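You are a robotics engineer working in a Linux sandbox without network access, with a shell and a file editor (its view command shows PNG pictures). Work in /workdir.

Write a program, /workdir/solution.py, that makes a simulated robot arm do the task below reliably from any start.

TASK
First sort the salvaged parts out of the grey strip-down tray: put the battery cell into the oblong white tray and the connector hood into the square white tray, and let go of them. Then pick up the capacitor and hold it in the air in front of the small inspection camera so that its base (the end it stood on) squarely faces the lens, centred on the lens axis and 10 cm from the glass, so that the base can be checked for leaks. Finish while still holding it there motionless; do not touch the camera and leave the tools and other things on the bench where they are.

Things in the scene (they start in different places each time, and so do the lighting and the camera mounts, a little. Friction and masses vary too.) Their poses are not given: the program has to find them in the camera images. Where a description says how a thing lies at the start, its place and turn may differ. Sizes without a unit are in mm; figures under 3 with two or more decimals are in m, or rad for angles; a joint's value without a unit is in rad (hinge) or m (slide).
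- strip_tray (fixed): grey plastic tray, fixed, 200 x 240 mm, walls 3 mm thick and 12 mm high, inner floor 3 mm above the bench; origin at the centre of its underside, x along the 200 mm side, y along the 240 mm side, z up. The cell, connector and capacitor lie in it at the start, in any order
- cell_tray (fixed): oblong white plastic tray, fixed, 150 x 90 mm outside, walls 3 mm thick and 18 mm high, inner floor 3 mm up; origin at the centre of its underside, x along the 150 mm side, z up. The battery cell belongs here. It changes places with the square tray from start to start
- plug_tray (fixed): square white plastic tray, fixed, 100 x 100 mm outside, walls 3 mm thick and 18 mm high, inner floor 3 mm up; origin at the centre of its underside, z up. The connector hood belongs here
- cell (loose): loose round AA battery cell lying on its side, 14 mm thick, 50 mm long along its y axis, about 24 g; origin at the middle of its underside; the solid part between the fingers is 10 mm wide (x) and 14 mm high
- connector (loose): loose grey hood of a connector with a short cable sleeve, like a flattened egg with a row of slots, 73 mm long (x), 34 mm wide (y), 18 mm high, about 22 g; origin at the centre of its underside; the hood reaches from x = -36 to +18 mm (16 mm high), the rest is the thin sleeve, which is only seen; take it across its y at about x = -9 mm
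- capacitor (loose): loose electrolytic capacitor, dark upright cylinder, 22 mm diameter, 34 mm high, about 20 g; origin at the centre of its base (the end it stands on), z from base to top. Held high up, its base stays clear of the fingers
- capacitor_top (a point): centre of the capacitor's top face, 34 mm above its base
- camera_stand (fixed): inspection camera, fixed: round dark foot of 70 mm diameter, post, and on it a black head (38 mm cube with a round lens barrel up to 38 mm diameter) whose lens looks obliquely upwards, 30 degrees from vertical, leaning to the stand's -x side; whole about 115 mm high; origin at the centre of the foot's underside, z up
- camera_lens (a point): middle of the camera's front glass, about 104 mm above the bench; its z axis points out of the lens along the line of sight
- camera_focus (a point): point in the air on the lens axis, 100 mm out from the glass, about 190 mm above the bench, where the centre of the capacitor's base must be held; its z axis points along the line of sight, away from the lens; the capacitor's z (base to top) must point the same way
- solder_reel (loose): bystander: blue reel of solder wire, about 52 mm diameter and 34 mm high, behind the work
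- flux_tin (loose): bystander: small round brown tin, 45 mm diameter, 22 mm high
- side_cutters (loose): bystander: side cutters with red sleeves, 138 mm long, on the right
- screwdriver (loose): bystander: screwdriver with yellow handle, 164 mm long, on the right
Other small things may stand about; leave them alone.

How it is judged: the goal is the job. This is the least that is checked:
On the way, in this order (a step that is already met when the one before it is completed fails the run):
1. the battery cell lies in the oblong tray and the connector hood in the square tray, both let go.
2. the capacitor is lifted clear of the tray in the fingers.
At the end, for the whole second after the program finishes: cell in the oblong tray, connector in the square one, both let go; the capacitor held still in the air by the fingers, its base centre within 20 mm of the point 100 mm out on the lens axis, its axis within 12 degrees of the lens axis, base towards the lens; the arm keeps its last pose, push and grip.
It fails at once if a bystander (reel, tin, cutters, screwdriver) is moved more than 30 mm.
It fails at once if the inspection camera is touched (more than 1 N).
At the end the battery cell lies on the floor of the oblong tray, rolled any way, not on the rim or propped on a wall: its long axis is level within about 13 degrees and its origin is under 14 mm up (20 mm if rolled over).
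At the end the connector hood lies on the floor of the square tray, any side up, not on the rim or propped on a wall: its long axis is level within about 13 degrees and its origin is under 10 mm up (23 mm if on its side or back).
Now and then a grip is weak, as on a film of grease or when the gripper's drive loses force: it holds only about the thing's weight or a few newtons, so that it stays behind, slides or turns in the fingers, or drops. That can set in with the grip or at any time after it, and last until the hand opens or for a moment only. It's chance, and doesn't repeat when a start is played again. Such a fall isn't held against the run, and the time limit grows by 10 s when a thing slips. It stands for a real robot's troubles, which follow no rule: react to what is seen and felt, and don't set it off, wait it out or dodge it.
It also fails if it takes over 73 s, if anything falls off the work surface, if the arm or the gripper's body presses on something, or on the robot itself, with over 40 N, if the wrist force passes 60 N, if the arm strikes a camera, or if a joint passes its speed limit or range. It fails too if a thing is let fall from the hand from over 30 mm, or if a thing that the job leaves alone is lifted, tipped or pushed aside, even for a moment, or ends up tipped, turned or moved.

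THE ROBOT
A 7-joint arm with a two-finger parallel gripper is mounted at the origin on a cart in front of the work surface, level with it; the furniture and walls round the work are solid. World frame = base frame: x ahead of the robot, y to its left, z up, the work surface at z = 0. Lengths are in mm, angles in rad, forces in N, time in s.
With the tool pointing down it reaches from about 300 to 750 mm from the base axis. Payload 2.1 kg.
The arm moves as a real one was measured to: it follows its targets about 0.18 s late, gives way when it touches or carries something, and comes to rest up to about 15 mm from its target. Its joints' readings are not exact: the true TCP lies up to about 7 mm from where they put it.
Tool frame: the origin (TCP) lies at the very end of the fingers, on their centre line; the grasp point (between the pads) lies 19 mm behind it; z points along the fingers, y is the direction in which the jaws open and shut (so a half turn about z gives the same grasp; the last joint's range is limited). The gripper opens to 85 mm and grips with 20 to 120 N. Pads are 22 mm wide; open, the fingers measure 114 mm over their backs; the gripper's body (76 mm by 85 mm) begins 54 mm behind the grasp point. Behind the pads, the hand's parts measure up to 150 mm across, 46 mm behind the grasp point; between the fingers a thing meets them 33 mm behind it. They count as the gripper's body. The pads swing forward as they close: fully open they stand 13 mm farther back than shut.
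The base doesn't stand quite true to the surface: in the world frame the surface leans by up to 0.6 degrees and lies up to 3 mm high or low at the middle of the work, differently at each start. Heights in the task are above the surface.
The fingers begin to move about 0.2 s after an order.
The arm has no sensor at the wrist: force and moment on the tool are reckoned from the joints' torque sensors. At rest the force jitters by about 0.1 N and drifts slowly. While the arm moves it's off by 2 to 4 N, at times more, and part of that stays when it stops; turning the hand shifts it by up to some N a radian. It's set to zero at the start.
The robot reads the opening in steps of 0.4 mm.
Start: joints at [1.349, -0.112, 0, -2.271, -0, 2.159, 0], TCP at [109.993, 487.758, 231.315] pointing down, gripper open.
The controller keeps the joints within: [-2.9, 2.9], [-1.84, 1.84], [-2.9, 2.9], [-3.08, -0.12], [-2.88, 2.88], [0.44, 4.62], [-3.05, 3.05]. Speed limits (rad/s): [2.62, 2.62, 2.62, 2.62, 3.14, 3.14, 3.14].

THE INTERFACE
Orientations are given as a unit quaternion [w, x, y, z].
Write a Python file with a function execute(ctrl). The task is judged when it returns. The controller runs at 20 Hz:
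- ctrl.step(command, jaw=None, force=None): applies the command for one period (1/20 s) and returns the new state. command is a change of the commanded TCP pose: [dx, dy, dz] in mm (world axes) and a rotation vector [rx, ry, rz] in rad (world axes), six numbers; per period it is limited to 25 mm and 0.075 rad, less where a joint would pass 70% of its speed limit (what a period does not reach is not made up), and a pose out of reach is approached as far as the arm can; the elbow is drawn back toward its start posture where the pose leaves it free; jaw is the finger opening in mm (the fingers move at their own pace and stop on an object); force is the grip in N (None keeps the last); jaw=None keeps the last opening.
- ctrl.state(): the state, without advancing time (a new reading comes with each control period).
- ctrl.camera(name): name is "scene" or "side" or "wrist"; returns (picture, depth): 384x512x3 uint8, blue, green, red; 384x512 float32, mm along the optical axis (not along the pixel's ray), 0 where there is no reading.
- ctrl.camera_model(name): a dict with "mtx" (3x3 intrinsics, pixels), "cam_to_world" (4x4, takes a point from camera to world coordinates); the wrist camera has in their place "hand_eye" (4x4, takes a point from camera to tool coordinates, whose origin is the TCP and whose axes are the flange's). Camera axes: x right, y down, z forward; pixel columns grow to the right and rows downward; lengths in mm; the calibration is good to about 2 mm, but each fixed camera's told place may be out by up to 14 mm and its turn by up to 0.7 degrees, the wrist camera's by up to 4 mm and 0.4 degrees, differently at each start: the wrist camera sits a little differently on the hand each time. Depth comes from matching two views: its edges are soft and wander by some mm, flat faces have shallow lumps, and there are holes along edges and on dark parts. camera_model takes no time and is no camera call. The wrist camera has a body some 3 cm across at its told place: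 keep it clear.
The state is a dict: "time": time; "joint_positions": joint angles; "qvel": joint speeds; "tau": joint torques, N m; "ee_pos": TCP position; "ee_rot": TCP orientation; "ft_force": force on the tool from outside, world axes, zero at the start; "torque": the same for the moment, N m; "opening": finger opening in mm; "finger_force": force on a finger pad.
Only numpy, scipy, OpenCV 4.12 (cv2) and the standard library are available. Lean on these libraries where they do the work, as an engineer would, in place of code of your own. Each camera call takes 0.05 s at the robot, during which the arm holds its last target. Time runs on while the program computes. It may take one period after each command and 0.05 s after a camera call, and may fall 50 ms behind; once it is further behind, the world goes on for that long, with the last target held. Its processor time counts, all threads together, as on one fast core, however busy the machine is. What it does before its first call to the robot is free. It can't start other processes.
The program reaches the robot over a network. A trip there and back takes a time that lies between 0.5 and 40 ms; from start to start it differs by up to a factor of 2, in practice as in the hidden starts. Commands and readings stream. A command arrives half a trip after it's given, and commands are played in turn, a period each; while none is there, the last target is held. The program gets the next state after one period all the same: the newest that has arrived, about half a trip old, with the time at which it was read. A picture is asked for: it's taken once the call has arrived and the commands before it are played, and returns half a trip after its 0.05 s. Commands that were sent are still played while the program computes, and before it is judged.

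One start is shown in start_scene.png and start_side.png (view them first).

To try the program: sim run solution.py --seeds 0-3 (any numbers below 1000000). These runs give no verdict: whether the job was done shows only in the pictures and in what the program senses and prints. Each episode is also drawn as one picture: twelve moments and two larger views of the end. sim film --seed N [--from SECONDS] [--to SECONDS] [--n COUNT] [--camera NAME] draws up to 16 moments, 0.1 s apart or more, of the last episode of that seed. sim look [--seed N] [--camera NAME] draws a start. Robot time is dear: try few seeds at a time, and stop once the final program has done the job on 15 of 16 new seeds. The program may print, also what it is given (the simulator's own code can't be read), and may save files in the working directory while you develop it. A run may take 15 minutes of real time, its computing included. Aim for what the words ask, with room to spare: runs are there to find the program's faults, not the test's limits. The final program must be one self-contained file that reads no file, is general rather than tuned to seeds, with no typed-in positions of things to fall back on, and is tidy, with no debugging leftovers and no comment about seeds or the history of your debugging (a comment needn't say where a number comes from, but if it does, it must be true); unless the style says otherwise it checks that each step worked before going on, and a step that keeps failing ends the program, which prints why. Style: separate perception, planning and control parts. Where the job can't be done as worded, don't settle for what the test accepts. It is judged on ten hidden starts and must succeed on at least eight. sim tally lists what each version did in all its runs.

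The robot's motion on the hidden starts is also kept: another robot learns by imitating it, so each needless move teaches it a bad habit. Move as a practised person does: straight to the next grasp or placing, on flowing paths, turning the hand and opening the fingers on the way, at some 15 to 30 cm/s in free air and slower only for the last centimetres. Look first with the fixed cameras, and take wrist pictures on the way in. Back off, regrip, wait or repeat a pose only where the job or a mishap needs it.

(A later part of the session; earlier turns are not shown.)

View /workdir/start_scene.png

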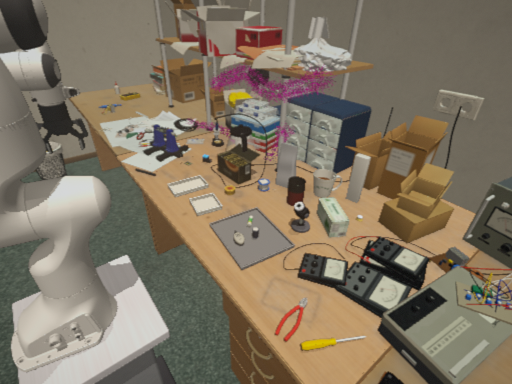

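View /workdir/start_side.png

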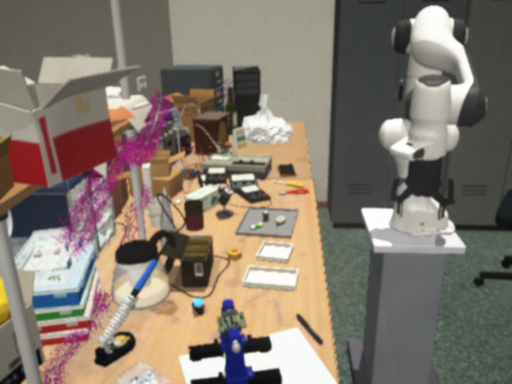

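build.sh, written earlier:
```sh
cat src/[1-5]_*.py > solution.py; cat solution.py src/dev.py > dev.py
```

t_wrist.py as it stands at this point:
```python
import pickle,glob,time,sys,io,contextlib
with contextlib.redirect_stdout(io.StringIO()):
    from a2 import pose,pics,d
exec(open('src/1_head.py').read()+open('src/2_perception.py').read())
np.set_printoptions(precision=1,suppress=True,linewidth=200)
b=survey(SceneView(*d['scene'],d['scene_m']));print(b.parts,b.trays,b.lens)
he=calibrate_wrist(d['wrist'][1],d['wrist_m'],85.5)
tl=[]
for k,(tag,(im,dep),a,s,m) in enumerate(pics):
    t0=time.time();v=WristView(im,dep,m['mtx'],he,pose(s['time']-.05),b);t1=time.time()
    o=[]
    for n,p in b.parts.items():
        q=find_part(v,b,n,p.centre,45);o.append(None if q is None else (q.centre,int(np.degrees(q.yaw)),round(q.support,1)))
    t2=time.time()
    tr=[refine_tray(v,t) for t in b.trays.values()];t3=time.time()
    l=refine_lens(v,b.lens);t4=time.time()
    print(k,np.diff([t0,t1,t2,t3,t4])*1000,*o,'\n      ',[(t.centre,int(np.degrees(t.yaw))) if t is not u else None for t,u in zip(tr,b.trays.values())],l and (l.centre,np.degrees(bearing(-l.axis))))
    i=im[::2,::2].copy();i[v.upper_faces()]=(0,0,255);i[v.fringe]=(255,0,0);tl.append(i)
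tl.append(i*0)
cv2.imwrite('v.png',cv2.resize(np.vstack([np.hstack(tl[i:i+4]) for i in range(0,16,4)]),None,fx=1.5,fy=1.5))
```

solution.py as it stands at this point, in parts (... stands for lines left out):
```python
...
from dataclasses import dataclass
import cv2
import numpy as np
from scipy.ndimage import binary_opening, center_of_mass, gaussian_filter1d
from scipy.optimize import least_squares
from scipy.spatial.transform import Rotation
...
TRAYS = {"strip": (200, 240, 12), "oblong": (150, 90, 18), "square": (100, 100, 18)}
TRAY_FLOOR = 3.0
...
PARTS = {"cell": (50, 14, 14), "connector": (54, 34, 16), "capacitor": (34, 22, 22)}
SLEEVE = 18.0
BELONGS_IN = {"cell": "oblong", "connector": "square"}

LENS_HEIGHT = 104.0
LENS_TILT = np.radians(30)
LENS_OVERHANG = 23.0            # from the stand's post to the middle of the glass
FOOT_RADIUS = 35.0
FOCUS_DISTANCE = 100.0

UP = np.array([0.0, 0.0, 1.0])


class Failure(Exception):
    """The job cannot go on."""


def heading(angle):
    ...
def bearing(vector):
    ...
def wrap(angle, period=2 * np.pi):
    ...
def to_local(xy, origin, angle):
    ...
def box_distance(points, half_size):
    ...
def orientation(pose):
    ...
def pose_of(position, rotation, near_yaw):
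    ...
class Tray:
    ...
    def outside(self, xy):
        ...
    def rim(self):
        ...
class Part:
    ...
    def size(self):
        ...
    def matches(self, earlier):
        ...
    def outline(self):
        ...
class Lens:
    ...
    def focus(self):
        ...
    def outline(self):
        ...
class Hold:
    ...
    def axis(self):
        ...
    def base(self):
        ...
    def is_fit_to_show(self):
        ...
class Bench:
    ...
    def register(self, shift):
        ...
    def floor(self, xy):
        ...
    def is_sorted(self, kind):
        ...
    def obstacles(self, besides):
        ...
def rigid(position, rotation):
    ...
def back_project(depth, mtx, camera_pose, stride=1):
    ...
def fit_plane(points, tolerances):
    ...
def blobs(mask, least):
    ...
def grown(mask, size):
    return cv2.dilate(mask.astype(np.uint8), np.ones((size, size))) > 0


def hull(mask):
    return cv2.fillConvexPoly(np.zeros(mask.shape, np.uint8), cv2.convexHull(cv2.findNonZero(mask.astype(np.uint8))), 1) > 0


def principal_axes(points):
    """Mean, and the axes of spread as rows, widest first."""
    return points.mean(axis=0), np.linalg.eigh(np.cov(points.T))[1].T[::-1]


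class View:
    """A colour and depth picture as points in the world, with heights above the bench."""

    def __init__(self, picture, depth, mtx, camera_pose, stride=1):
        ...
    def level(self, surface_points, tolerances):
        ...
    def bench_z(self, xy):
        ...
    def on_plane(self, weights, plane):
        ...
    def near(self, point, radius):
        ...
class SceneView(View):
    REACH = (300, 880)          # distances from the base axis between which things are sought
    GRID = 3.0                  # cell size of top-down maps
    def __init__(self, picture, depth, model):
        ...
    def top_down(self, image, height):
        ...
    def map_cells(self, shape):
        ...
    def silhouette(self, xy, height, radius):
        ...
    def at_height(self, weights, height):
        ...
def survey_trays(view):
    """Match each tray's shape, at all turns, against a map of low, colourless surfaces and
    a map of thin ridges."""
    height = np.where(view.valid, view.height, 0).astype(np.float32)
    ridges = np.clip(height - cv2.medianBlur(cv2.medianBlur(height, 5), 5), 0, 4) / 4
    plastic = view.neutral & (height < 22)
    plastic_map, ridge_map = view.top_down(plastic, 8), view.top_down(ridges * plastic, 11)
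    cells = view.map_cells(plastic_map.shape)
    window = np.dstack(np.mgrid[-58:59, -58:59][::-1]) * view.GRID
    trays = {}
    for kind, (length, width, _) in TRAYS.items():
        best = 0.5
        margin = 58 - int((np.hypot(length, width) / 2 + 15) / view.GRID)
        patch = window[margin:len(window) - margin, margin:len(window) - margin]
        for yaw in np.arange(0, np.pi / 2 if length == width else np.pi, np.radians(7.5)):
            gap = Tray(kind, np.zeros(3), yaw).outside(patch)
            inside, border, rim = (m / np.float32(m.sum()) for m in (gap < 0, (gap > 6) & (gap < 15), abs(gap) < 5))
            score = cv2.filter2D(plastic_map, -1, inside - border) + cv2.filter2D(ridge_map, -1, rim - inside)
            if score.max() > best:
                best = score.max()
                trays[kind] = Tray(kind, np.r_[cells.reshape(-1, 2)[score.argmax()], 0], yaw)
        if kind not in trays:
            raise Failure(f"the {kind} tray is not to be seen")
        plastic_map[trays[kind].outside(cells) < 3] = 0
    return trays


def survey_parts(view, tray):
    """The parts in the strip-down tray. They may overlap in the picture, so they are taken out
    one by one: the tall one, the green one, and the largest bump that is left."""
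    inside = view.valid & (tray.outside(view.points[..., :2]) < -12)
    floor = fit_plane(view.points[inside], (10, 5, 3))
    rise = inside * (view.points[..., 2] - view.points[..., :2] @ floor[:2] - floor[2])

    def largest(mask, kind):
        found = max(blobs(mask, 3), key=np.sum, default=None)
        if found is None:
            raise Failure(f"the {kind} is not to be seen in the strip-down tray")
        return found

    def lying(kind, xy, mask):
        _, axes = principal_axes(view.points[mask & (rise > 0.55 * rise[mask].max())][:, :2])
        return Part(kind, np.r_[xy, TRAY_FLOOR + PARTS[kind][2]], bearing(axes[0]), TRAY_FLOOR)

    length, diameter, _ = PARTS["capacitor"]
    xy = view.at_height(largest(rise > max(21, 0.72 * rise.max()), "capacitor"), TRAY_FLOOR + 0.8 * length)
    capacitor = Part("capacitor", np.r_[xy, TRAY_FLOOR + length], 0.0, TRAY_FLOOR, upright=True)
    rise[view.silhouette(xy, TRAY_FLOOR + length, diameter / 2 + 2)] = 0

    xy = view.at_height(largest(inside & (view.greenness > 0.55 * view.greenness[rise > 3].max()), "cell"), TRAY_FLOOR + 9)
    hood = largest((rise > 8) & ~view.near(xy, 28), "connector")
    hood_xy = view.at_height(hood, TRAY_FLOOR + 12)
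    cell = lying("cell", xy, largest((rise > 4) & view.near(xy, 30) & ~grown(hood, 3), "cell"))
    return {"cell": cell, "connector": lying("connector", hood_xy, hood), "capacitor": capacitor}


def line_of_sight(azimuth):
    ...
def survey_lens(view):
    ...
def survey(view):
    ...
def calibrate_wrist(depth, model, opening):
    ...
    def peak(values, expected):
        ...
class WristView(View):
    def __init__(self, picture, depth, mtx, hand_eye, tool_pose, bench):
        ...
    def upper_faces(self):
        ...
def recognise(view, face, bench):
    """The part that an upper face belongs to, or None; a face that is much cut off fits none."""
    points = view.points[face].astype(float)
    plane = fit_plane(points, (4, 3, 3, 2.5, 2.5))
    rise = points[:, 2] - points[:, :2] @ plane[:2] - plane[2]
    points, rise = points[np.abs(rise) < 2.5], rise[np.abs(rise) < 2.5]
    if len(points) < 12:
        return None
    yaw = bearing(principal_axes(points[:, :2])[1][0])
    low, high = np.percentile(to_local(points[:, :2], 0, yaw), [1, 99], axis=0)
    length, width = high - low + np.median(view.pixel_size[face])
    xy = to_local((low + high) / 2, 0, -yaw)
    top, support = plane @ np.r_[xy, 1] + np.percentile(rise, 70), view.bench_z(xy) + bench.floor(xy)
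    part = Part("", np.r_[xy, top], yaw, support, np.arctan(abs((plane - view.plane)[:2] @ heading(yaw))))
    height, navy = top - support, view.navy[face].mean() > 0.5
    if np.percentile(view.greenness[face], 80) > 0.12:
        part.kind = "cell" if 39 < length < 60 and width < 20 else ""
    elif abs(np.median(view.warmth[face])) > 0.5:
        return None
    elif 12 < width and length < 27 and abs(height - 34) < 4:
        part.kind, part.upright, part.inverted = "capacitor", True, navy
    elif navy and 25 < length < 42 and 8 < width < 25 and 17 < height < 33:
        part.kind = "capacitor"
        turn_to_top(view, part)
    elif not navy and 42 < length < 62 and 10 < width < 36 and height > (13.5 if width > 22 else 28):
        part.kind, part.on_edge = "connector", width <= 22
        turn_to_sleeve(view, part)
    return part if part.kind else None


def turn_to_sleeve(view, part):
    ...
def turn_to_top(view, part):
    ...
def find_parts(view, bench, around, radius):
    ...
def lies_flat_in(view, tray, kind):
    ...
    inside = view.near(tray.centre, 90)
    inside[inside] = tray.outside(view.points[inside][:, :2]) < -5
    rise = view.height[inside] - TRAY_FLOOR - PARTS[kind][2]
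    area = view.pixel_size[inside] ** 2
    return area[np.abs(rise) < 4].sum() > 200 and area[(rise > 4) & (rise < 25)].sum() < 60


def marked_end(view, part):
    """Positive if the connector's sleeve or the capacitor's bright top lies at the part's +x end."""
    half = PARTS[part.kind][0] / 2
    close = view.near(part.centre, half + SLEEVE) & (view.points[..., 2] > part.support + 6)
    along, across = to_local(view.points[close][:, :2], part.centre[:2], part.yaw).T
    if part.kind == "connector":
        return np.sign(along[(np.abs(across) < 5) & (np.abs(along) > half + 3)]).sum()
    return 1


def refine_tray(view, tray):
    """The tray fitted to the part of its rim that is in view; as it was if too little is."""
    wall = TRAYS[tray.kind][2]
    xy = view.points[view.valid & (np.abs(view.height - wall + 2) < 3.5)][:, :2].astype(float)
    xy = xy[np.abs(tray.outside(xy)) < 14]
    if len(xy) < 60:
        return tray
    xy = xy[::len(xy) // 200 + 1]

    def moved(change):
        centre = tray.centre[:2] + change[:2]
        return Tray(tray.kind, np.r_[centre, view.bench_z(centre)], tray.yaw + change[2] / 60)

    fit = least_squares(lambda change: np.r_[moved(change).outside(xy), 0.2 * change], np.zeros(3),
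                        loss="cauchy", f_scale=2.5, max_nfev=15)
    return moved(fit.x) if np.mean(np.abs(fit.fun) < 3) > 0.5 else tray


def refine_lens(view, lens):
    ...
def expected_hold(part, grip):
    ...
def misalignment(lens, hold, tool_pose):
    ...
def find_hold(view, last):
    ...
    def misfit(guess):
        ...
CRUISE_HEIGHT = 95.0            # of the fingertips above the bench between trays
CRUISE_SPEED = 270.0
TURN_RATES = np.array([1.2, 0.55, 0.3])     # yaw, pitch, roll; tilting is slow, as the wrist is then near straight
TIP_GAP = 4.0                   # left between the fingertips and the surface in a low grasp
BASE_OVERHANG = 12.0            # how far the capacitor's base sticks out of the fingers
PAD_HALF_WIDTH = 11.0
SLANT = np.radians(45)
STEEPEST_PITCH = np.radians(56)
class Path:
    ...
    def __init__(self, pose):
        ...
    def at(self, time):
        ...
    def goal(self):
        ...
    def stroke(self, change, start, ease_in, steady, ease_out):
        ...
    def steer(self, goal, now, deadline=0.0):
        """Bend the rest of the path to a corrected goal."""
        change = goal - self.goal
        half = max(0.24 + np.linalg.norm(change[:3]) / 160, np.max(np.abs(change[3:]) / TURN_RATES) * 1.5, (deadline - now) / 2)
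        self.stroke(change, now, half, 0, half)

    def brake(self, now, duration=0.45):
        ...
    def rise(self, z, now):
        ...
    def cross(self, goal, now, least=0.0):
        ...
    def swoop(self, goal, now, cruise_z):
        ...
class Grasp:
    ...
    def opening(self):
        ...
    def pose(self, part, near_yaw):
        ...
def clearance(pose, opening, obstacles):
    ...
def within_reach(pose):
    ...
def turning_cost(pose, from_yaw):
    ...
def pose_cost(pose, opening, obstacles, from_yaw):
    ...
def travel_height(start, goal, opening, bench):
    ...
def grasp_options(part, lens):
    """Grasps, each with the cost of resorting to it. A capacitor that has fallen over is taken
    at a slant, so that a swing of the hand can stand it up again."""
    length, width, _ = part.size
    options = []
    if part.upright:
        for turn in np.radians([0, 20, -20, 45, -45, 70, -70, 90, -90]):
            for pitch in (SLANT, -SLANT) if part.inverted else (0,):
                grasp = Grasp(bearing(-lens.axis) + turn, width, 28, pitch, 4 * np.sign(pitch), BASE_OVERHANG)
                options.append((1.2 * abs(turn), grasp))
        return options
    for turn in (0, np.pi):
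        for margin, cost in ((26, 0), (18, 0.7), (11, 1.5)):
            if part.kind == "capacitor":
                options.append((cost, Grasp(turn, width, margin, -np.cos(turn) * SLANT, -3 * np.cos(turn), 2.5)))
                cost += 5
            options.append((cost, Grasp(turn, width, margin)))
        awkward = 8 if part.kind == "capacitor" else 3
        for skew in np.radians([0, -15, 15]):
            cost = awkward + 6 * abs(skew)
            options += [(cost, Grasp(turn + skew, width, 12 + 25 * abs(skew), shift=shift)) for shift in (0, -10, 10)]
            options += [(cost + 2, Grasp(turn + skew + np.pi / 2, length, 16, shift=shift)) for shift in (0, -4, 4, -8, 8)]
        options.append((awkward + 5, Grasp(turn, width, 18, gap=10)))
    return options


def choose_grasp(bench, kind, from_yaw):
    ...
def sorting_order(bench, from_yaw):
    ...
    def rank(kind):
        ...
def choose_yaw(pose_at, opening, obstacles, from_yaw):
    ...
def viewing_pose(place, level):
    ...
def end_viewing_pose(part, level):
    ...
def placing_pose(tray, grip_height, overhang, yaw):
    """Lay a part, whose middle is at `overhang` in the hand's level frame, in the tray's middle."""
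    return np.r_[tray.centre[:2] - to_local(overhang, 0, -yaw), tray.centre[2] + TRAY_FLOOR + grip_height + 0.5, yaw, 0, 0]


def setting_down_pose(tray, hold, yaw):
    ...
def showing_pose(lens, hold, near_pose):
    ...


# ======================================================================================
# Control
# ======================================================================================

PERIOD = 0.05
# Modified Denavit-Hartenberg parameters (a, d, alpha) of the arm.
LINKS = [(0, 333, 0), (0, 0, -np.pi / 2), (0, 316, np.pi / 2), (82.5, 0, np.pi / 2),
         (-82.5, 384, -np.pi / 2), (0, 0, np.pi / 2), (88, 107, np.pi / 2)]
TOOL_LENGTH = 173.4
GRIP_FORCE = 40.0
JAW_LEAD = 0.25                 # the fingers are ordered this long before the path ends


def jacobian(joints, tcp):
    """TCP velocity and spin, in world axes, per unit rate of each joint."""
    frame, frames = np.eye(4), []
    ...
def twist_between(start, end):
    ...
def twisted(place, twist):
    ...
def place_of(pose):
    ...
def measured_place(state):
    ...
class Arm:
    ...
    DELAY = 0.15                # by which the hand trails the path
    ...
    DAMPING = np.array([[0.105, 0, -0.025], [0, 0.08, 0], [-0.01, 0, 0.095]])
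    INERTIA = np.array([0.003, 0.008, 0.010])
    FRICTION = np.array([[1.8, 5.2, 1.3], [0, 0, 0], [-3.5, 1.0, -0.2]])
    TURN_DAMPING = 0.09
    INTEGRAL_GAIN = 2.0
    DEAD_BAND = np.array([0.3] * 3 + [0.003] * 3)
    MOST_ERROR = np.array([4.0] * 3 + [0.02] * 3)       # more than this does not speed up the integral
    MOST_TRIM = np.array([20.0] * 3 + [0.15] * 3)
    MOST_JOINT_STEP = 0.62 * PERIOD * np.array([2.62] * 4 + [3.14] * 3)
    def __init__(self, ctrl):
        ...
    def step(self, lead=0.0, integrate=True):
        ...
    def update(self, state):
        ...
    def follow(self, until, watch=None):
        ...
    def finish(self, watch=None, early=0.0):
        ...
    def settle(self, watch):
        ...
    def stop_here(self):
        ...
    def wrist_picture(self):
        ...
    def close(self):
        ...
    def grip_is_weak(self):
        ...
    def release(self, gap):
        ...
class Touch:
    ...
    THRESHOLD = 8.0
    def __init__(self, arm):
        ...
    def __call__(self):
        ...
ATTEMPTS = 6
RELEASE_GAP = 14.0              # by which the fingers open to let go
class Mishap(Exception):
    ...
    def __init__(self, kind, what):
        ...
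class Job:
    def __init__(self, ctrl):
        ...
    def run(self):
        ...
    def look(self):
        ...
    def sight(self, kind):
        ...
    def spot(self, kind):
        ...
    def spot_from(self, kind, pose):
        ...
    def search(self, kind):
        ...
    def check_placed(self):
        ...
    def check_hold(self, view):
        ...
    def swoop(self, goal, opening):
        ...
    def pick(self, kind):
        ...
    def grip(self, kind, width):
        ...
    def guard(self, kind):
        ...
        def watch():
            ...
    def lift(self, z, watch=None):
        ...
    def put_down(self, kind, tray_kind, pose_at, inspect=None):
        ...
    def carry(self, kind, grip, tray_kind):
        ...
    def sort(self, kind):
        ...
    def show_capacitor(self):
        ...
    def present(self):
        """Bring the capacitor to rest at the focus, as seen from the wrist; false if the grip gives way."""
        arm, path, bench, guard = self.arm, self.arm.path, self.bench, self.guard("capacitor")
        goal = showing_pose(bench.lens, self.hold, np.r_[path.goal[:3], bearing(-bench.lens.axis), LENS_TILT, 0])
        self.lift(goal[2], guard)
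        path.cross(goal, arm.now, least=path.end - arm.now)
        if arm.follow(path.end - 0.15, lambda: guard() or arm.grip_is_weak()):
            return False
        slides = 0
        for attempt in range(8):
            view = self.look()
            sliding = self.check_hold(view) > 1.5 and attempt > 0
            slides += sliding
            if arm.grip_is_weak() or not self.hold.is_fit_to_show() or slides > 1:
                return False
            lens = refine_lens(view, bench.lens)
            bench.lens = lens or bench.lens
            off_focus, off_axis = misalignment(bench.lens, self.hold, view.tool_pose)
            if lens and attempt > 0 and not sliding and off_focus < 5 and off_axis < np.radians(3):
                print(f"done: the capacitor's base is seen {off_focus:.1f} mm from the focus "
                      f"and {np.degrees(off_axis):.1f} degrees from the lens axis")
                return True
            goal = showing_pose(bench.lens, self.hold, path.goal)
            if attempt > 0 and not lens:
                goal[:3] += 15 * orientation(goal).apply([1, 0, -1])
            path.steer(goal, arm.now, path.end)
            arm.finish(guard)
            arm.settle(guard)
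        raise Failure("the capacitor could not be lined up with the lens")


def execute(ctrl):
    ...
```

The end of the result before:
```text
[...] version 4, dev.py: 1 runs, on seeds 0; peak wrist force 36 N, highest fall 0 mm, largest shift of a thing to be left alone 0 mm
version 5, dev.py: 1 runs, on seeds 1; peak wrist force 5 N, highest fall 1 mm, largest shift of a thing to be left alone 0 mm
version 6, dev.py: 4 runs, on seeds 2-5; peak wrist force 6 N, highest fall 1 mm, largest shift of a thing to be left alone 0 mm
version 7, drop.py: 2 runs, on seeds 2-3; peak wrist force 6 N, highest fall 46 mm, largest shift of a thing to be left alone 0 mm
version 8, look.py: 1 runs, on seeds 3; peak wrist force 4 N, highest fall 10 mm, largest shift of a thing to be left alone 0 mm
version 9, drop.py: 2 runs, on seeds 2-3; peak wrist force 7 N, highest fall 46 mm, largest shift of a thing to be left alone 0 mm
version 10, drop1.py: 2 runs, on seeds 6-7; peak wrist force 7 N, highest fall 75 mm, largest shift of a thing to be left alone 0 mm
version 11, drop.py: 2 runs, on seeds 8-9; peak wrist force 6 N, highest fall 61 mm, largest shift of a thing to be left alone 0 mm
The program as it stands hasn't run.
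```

```bash
cd /workdir && cp -r src src_bak && python3 - <<'E'
import re
def sub(f,a,b):
    s=open(f).read(); assert s.count(a)==1,(f,a,s.count(a)); open(f,'w').write(s.replace(a,b))
P='src/2_perception.py'; L='src/3_planning.py'; C='src/4_control.py'; J='src/5_job.py'; H='src/1_head.py'
s=open(P).read()
i=s.index('def marked_end'); j=s.index('def refine_tray'); open(P,'w').write(s[:i]+s[j:])
sub(P,"""    return cv2.fillConvexPoly(np.zeros(mask.shape, np.uint8), cv2.convexHull(cv2.findNonZero(mask.astype(np.uint8))), 1) > 0
""","""    outline = cv2.convexHull(cv2.findNonZero(mask.astype(np.uint8)))
    return cv2.fillConvexPoly(np.zeros(mask.shape, np.uint8), outline, 1) > 0
""")
sub(P,'''def principal_axes(points):
    """Mean, and the axes of spread as rows, widest first."""
    return points.mean(axis=0), np.linalg.eigh(np.cov(points.T))[1].T[::-1]
''','''def long_axis(points):
    """Bearing of the direction in which the points spread most, seen from above."""
    return bearing(np.linalg.eigh(np.cov(points[:, :2].T))[1][:, -1])
''')
sub(P,"""        _, axes = principal_axes(view.points[mask & (rise > 0.55 * rise[mask].max())][:, :2])
        return Part(kind, np.r_[xy, TRAY_FLOOR + PARTS[kind][2]], bearing(axes[0]), TRAY_FLOOR)
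""","""        yaw = long_axis(view.points[mask & (rise > 0.55 * rise[mask].max())])
        return Part(kind, np.r_[xy, TRAY_FLOOR + PARTS[kind][2]], yaw, TRAY_FLOOR)
""")
sub(P,"bearing(principal_axes(points[:, :2])[1][0])","long_axis(points)")
sub(P,"""    xy = view.at_height(largest(inside & (view.greenness > 0.55 * view.greenness[rise > 3].max()), "cell"), TRAY_FLOOR + 9)
""","""    green = inside & (view.greenness > 0.55 * view.greenness[rise > 3].max())
    xy = view.at_height(largest(green, "cell"), TRAY_FLOOR + 9)
""")
sub(P,"""    window = np.dstack(np.mgrid[-58:59, -58:59][::-1]) * view.GRID
""","")
sub(P,"""        margin = 58 - int((np.hypot(length, width) / 2 + 15) / view.GRID)
        patch = window[margin:len(window) - margin, margin:len(window) - margin]
""","""        half = int((np.hypot(length, width) / 2 + 15) / view.GRID)
        patch = np.dstack(np.mgrid[-half:half + 1, -half:half + 1][::-1]) * view.GRID
""")
sub(L,"""        half = max(0.24 + np.linalg.norm(change[:3]) / 160, np.max(np.abs(change[3:]) / TURN_RATES) * 1.5, (deadline - now) / 2)
""","""        half = max(0.24 + np.linalg.norm(change[:3]) / 160, 1.5 * np.max(np.abs(change[3:]) / TURN_RATES),
                   (deadline - now) / 2)
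""")
sub(L,"""            options += [(cost, Grasp(turn + skew, width, 12 + 25 * abs(skew), shift=shift)) for shift in (0, -10, 10)]
            options += [(cost + 2, Grasp(turn + skew + np.pi / 2, length, 16, shift=shift)) for shift in (0, -4, 4, -8, 8)]
""","""            for shift in (0, -10, 10):
                options.append((cost, Grasp(turn + skew, width, 12 + 25 * abs(skew), shift=shift)))
            for shift in (0, -4, 4, -8, 8):
                options.append((cost + 2, Grasp(turn + skew + np.pi / 2, length, 16, shift=shift)))
""")
sub(L,"""    return np.r_[tray.centre[:2] - to_local(overhang, 0, -yaw), tray.centre[2] + TRAY_FLOOR + grip_height + 0.5, yaw, 0, 0]
""","""    xy = tray.centre[:2] - to_local(overhang, 0, -yaw)
    return np.r_[xy, tray.centre[2] + TRAY_FLOOR + grip_height + 0.5, yaw, 0, 0]
""")
blk='''# Modified Denavit-Hartenberg parameters (a, d, alpha) of the arm.
LINKS = [(0, 333, 0), (0, 0, -np.pi / 2), (0, 316, np.pi / 2), (82.5, 0, np.pi / 2),
         (-82.5, 384, -np.pi / 2), (0, 0, np.pi / 2), (88, 107, np.pi / 2)]
TOOL_LENGTH = 173.4
'''
sub(C,blk,'')
sub(H,"UP = np.array(",blk+"\nUP = np.array(")
sub(J,"""            if attempt > 0 and not lens:
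""","""            if attempt > 0 and not lens:        # the hand hides the lens: look from a little aside
""")
E
sh build.sh; awk 'length>120{print FILENAME": "FNR": "length}' src/[1-5]*; python3 -m pyflakes solution.py 2>&1 | head; grep -n "principal_axes" *.py | head; python3 t_scene.py 2>&1 | tail -40
```

```text
drop.py:239:def principal_axes(points):
drop.py:349:        _, axes = principal_axes(view.points[bump & (rise > 0.55 * rise[bump].max())][:, :2])
drop.py:447:    yaw = bearing(principal_axes(points[:, :2])[1][0])
drop1.py:239:def principal_axes(points):
drop1.py:349:        _, axes = principal_axes(view.points[bump & (rise > 0.55 * rise[bump].max())][:, :2])
drop1.py:447:    yaw = bearing(principal_axes(points[:, :2])[1][0])
look.py:208:def principal_axes(points):
look.py:317:        _, axes = principal_axes(view.points[bump & (rise > 0.55 * rise[bump].max())][:, :2])
look.py:410:    _, axes = principal_axes(points[:, :2])
t_cap.py:9:        _,ax=principal_axes(p[:,:2]);l=to_local(p[:,:2],0,bearing(ax[0]));lo,hi=np.percentile(l,[1,99],axis=0)
data/p1799216608533.pkl 1.19 [ 624.2 -120.8  104. ] 14.0 6063 0.4201569 [59, 64, 52] [151, 227, 234]
     [-1.7 -2.2  0.9] ['connector', 'cell'] [(np.float64(2.3), 26, 29), (np.float64(1.3), 26, 21), (np.float64(0.7), 28, 25)] [np.float64(95.0), np.float64(95.0)]
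data/p1799216610319.pkl 1.15 [680.5   4.1 104. ] -25.0 6203 0.43206522 [63, 46, 63] [142, 146, 215]
     [ 0.3 -0.3  0.7] ['cell', 'connector'] [(np.float64(2.1), 26, 39), (np.float64(3.0), 18, 9), (np.float64(1.4), 28, 33)] [np.float64(95.0), np.float64(95.0)]
data/p1799216610368.pkl 0.81 [671.  -37.7 104. ] 4.0 6354 0.3877551 [63, 53, 56] [148, 197, 132]
     [1.1 2.4 0.3] ['cell', 'connector'] [(np.float64(1.9), 26, 25), (np.float64(2.1), 26, 13), (np.float64(0.9), 28, 22)] [np.float64(95.0), np.float64(95.0)]
data/p1799216610847.pkl 0.83 [ 657.3 -137.6  104. ] 0.0 6061 0.43269232 [79, 89, 49] [261, 197, 225]
     [ 0.6 -0.1 -1.3] ['cell', 'connector'] [(np.float64(0.8), 26, 9), (np.float64(2.1), 26, 9), (np.float64(0.9), 28, 21)] [np.float64(95.0), np.float64(95.0)]
data/p1799216618138.pkl 0.78 [682.6  37.9 104. ] -12.0 6311 0.45517242 [48, 76, 79] [196, 152, 125]
     [-2.8 -1.4 -2.2] ['cell', 'connector'] [(np.float64(2.0), 26, 11), (np.float64(1.6), 26, 20), (np.float64(1.5), 28, 10)] [np.float64(95.0), np.float64(95.0)]
data/p1799216619194.pkl 0.84 [674.4 143.  104. ] 6.0 5986 0.41779497 [44, 70, 37] [218, 219, 129]
     [1.1 2.5 0.5] ['cell', 'connector'] [(np.float64(2.1), 26, 13), (np.float64(0.8), 26, 21), (np.float64(2.7), 28, 11)] [np.float64(95.0), np.float64(95.0)]
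data/p1799216620300.pkl 0.84 [660.9  52.1 104. ] 19.0 6175 0.4529622 [53, 50, 74] [174, 119, 201]
     [-1.8 -1.1  1.9] ['connector', 'cell'] [(np.float64(3.3), 11, 6), (np.float64(2.3), 26, 11), (np.float64(0.7), 28, 11)] [np.float64(95.0), np.float64(95.0)]
data/p1799216620553.pkl 0.8 [640.8  25.1 104. ] -13.0 6250 0.5413534 [61, 46, 59] [139, 165, 210]
     [-1.  -0.3  0.1] ['cell', 'connector'] [(np.float64(2.2), 26, 22), (np.float64(1.9), 26, 16), (np.float64(1.1), 28, 33)] [np.float64(95.0), np.float64(95.0)]
data/p1799216627557.pkl 0.78 [675.5 -76.1 104. ] 2.0 5956 0.4417178 [50, 53, 49] [154, 242, 235]
     [0.9 1.2 0.7] ['connector', 'cell'] [(np.float64(0.6), 26, 18), (np.float64(1.0), 26, 14), (np.float64(0.8), 28, 34)] [np.float64(95.0), np.float64(95.0)]
data/p1799216628835.pkl 0.81 [669.6 -11.8 104. ] 18.0 6374 0.3962264 [57, 47, 67] [189, 231, 150]
     [ 3.6 -0.9  0. ] ['connector', 'cell'] [(np.float64(0.7), 26, 14), (np.float64(0.6), 26, 10), (np.float64(0.7), 28, 29)] [np.float64(95.0), np.float64(95.0)]
data/p1799216630731.pkl 0.8 [ 611.7 -129.7  104. ] 13.0 6033 0.41436464 [77, 85, 45] [251, 178, 202]
     [ 1.6 -1.1 -4.8] ['cell', 'connector'] [(np.float64(2.0), 26, 23), (np.float64(0.5), 26, 16), (np.float64(0.7), 28, 23)] [np.float64(95.0), np.float64(95.0)]
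data/p1799216631338.pkl 0.8 [ 648.4 -117.2  104. ] 13.0 6414 0.42408377 [47, 75, 57] [127, 225, 162]
     [-1.  -1.1 -2.3] ['connector', 'cell'] [(np.float64(1.6), 26, 16), (np.float64(2.0), 26, 28), (np.float64(0.7), 28, 13)] [np.float64(95.0), np.float64(95.0)]
data/p1799216635864.pkl 1.09 [657.6 124.5 104. ] -14.0 6376 0.44827586 [47, 77, 55] [185, 245, 261]
     [ 3.3 -3.2 -0.9] ['connector', 'cell'] [(np.float64(0.6), 26, 16), (np.float64(2.0), 26, 34), (np.float64(1.1), 28, 25)] [np.float64(95.0), np.float64(95.0)]
data/p1799216636321.pkl 0.82 [675.2 -76.1 104. ] 11.0 6308 0.4304348 [54, 60, 46] [244, 153, 238]
     [ 1.8 -1.1 -3.5] ['connector', 'cell'] [(np.float64(1.2), 26, 19), (np.float64(1.4), 26, 16), (np.float64(0.6), 28, 11)] [np.float64(95.0), np.float64(95.0)]
data/p1799216640097.pkl 1.07 [659.   14.8 104. ] 17.0 6148 0.41682976 [62, 48, 68] [188, 147, 128]
     [-3.7 -0.2  1.7] ['cell', 'connector'] [(np.float64(1.5), 26, 8), (np.float64(1.0), 26, 9), (np.float64(0.6), 28, 37)] [np.float64(95.0), np.float64(95.0)]
data/p1799216640709.pkl 1.09 [665.5 -79.1 104. ] 5.0 6678 0.38989168 [48, 61, 51] [179, 205, 122]
     [ 0.6 -2.4 -1.6] ['connector', 'cell'] [(np.float64(1.2), 26, 10), (np.float64(1.0), 26, 11), (np.float64(0.8), 28, 21)] [np.float64(95.0), np.float64(95.0)]
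data/p1799216644905.pkl 0.75 [654.8  75.7 104. ] -15.0 5978 0.44585988 [46, 58, 43] [103, 174, 239]
     [2.6 1.3 1.1] ['connector', 'cell'] [(np.float64(1.0), 26, 16), (np.float64(0.9), 26, 16), (np.float64(1.2), 28, 21)] [np.float64(95.0), np.float64(95.0)]
data/p1799216645699.pkl 0.76 [660.2 -41.4 104. ] -11.0 5935 0.41338584 [74, 65, 62] [133, 137, 192]
     [ 0.7 -3.  -1.6] ['connector', 'cell'] [(np.float64(2.2), 26, 25), (np.float64(1.2), 26, 20), (np.float64(1.1), 28, 35)] [np.float64(95.0), np.float64(95.0)]
data/p1799216649045.pkl 0.93 [686.  -37.9 104. ] 12.0 6298 0.43494424 [68, 66, 52] [125, 131, 188]
     [-1.3 -0.3 -3.1] ['connector', 'cell'] [(np.float64(0.5), 26, 24), (np.float64(1.0), 26, 9), (np.float64(0.7), 28, 12)] [np.float64(95.0), np.float64(95.0)]
data/p1799216650168.pkl 1.12 [666.4 -74.8 104. ] 7.0 6152 0.42592594 [63, 48, 95] [230, 210, 194]
     [-0.4 -1.6  1.7] ['cell', 'connector'] [(np.float64(1.7), 26, 28), (np.float64(3.7), 11, 5), (np.float64(1.8), 28, 10)] [np.float64(95.0), np.float64(95.0)]
```

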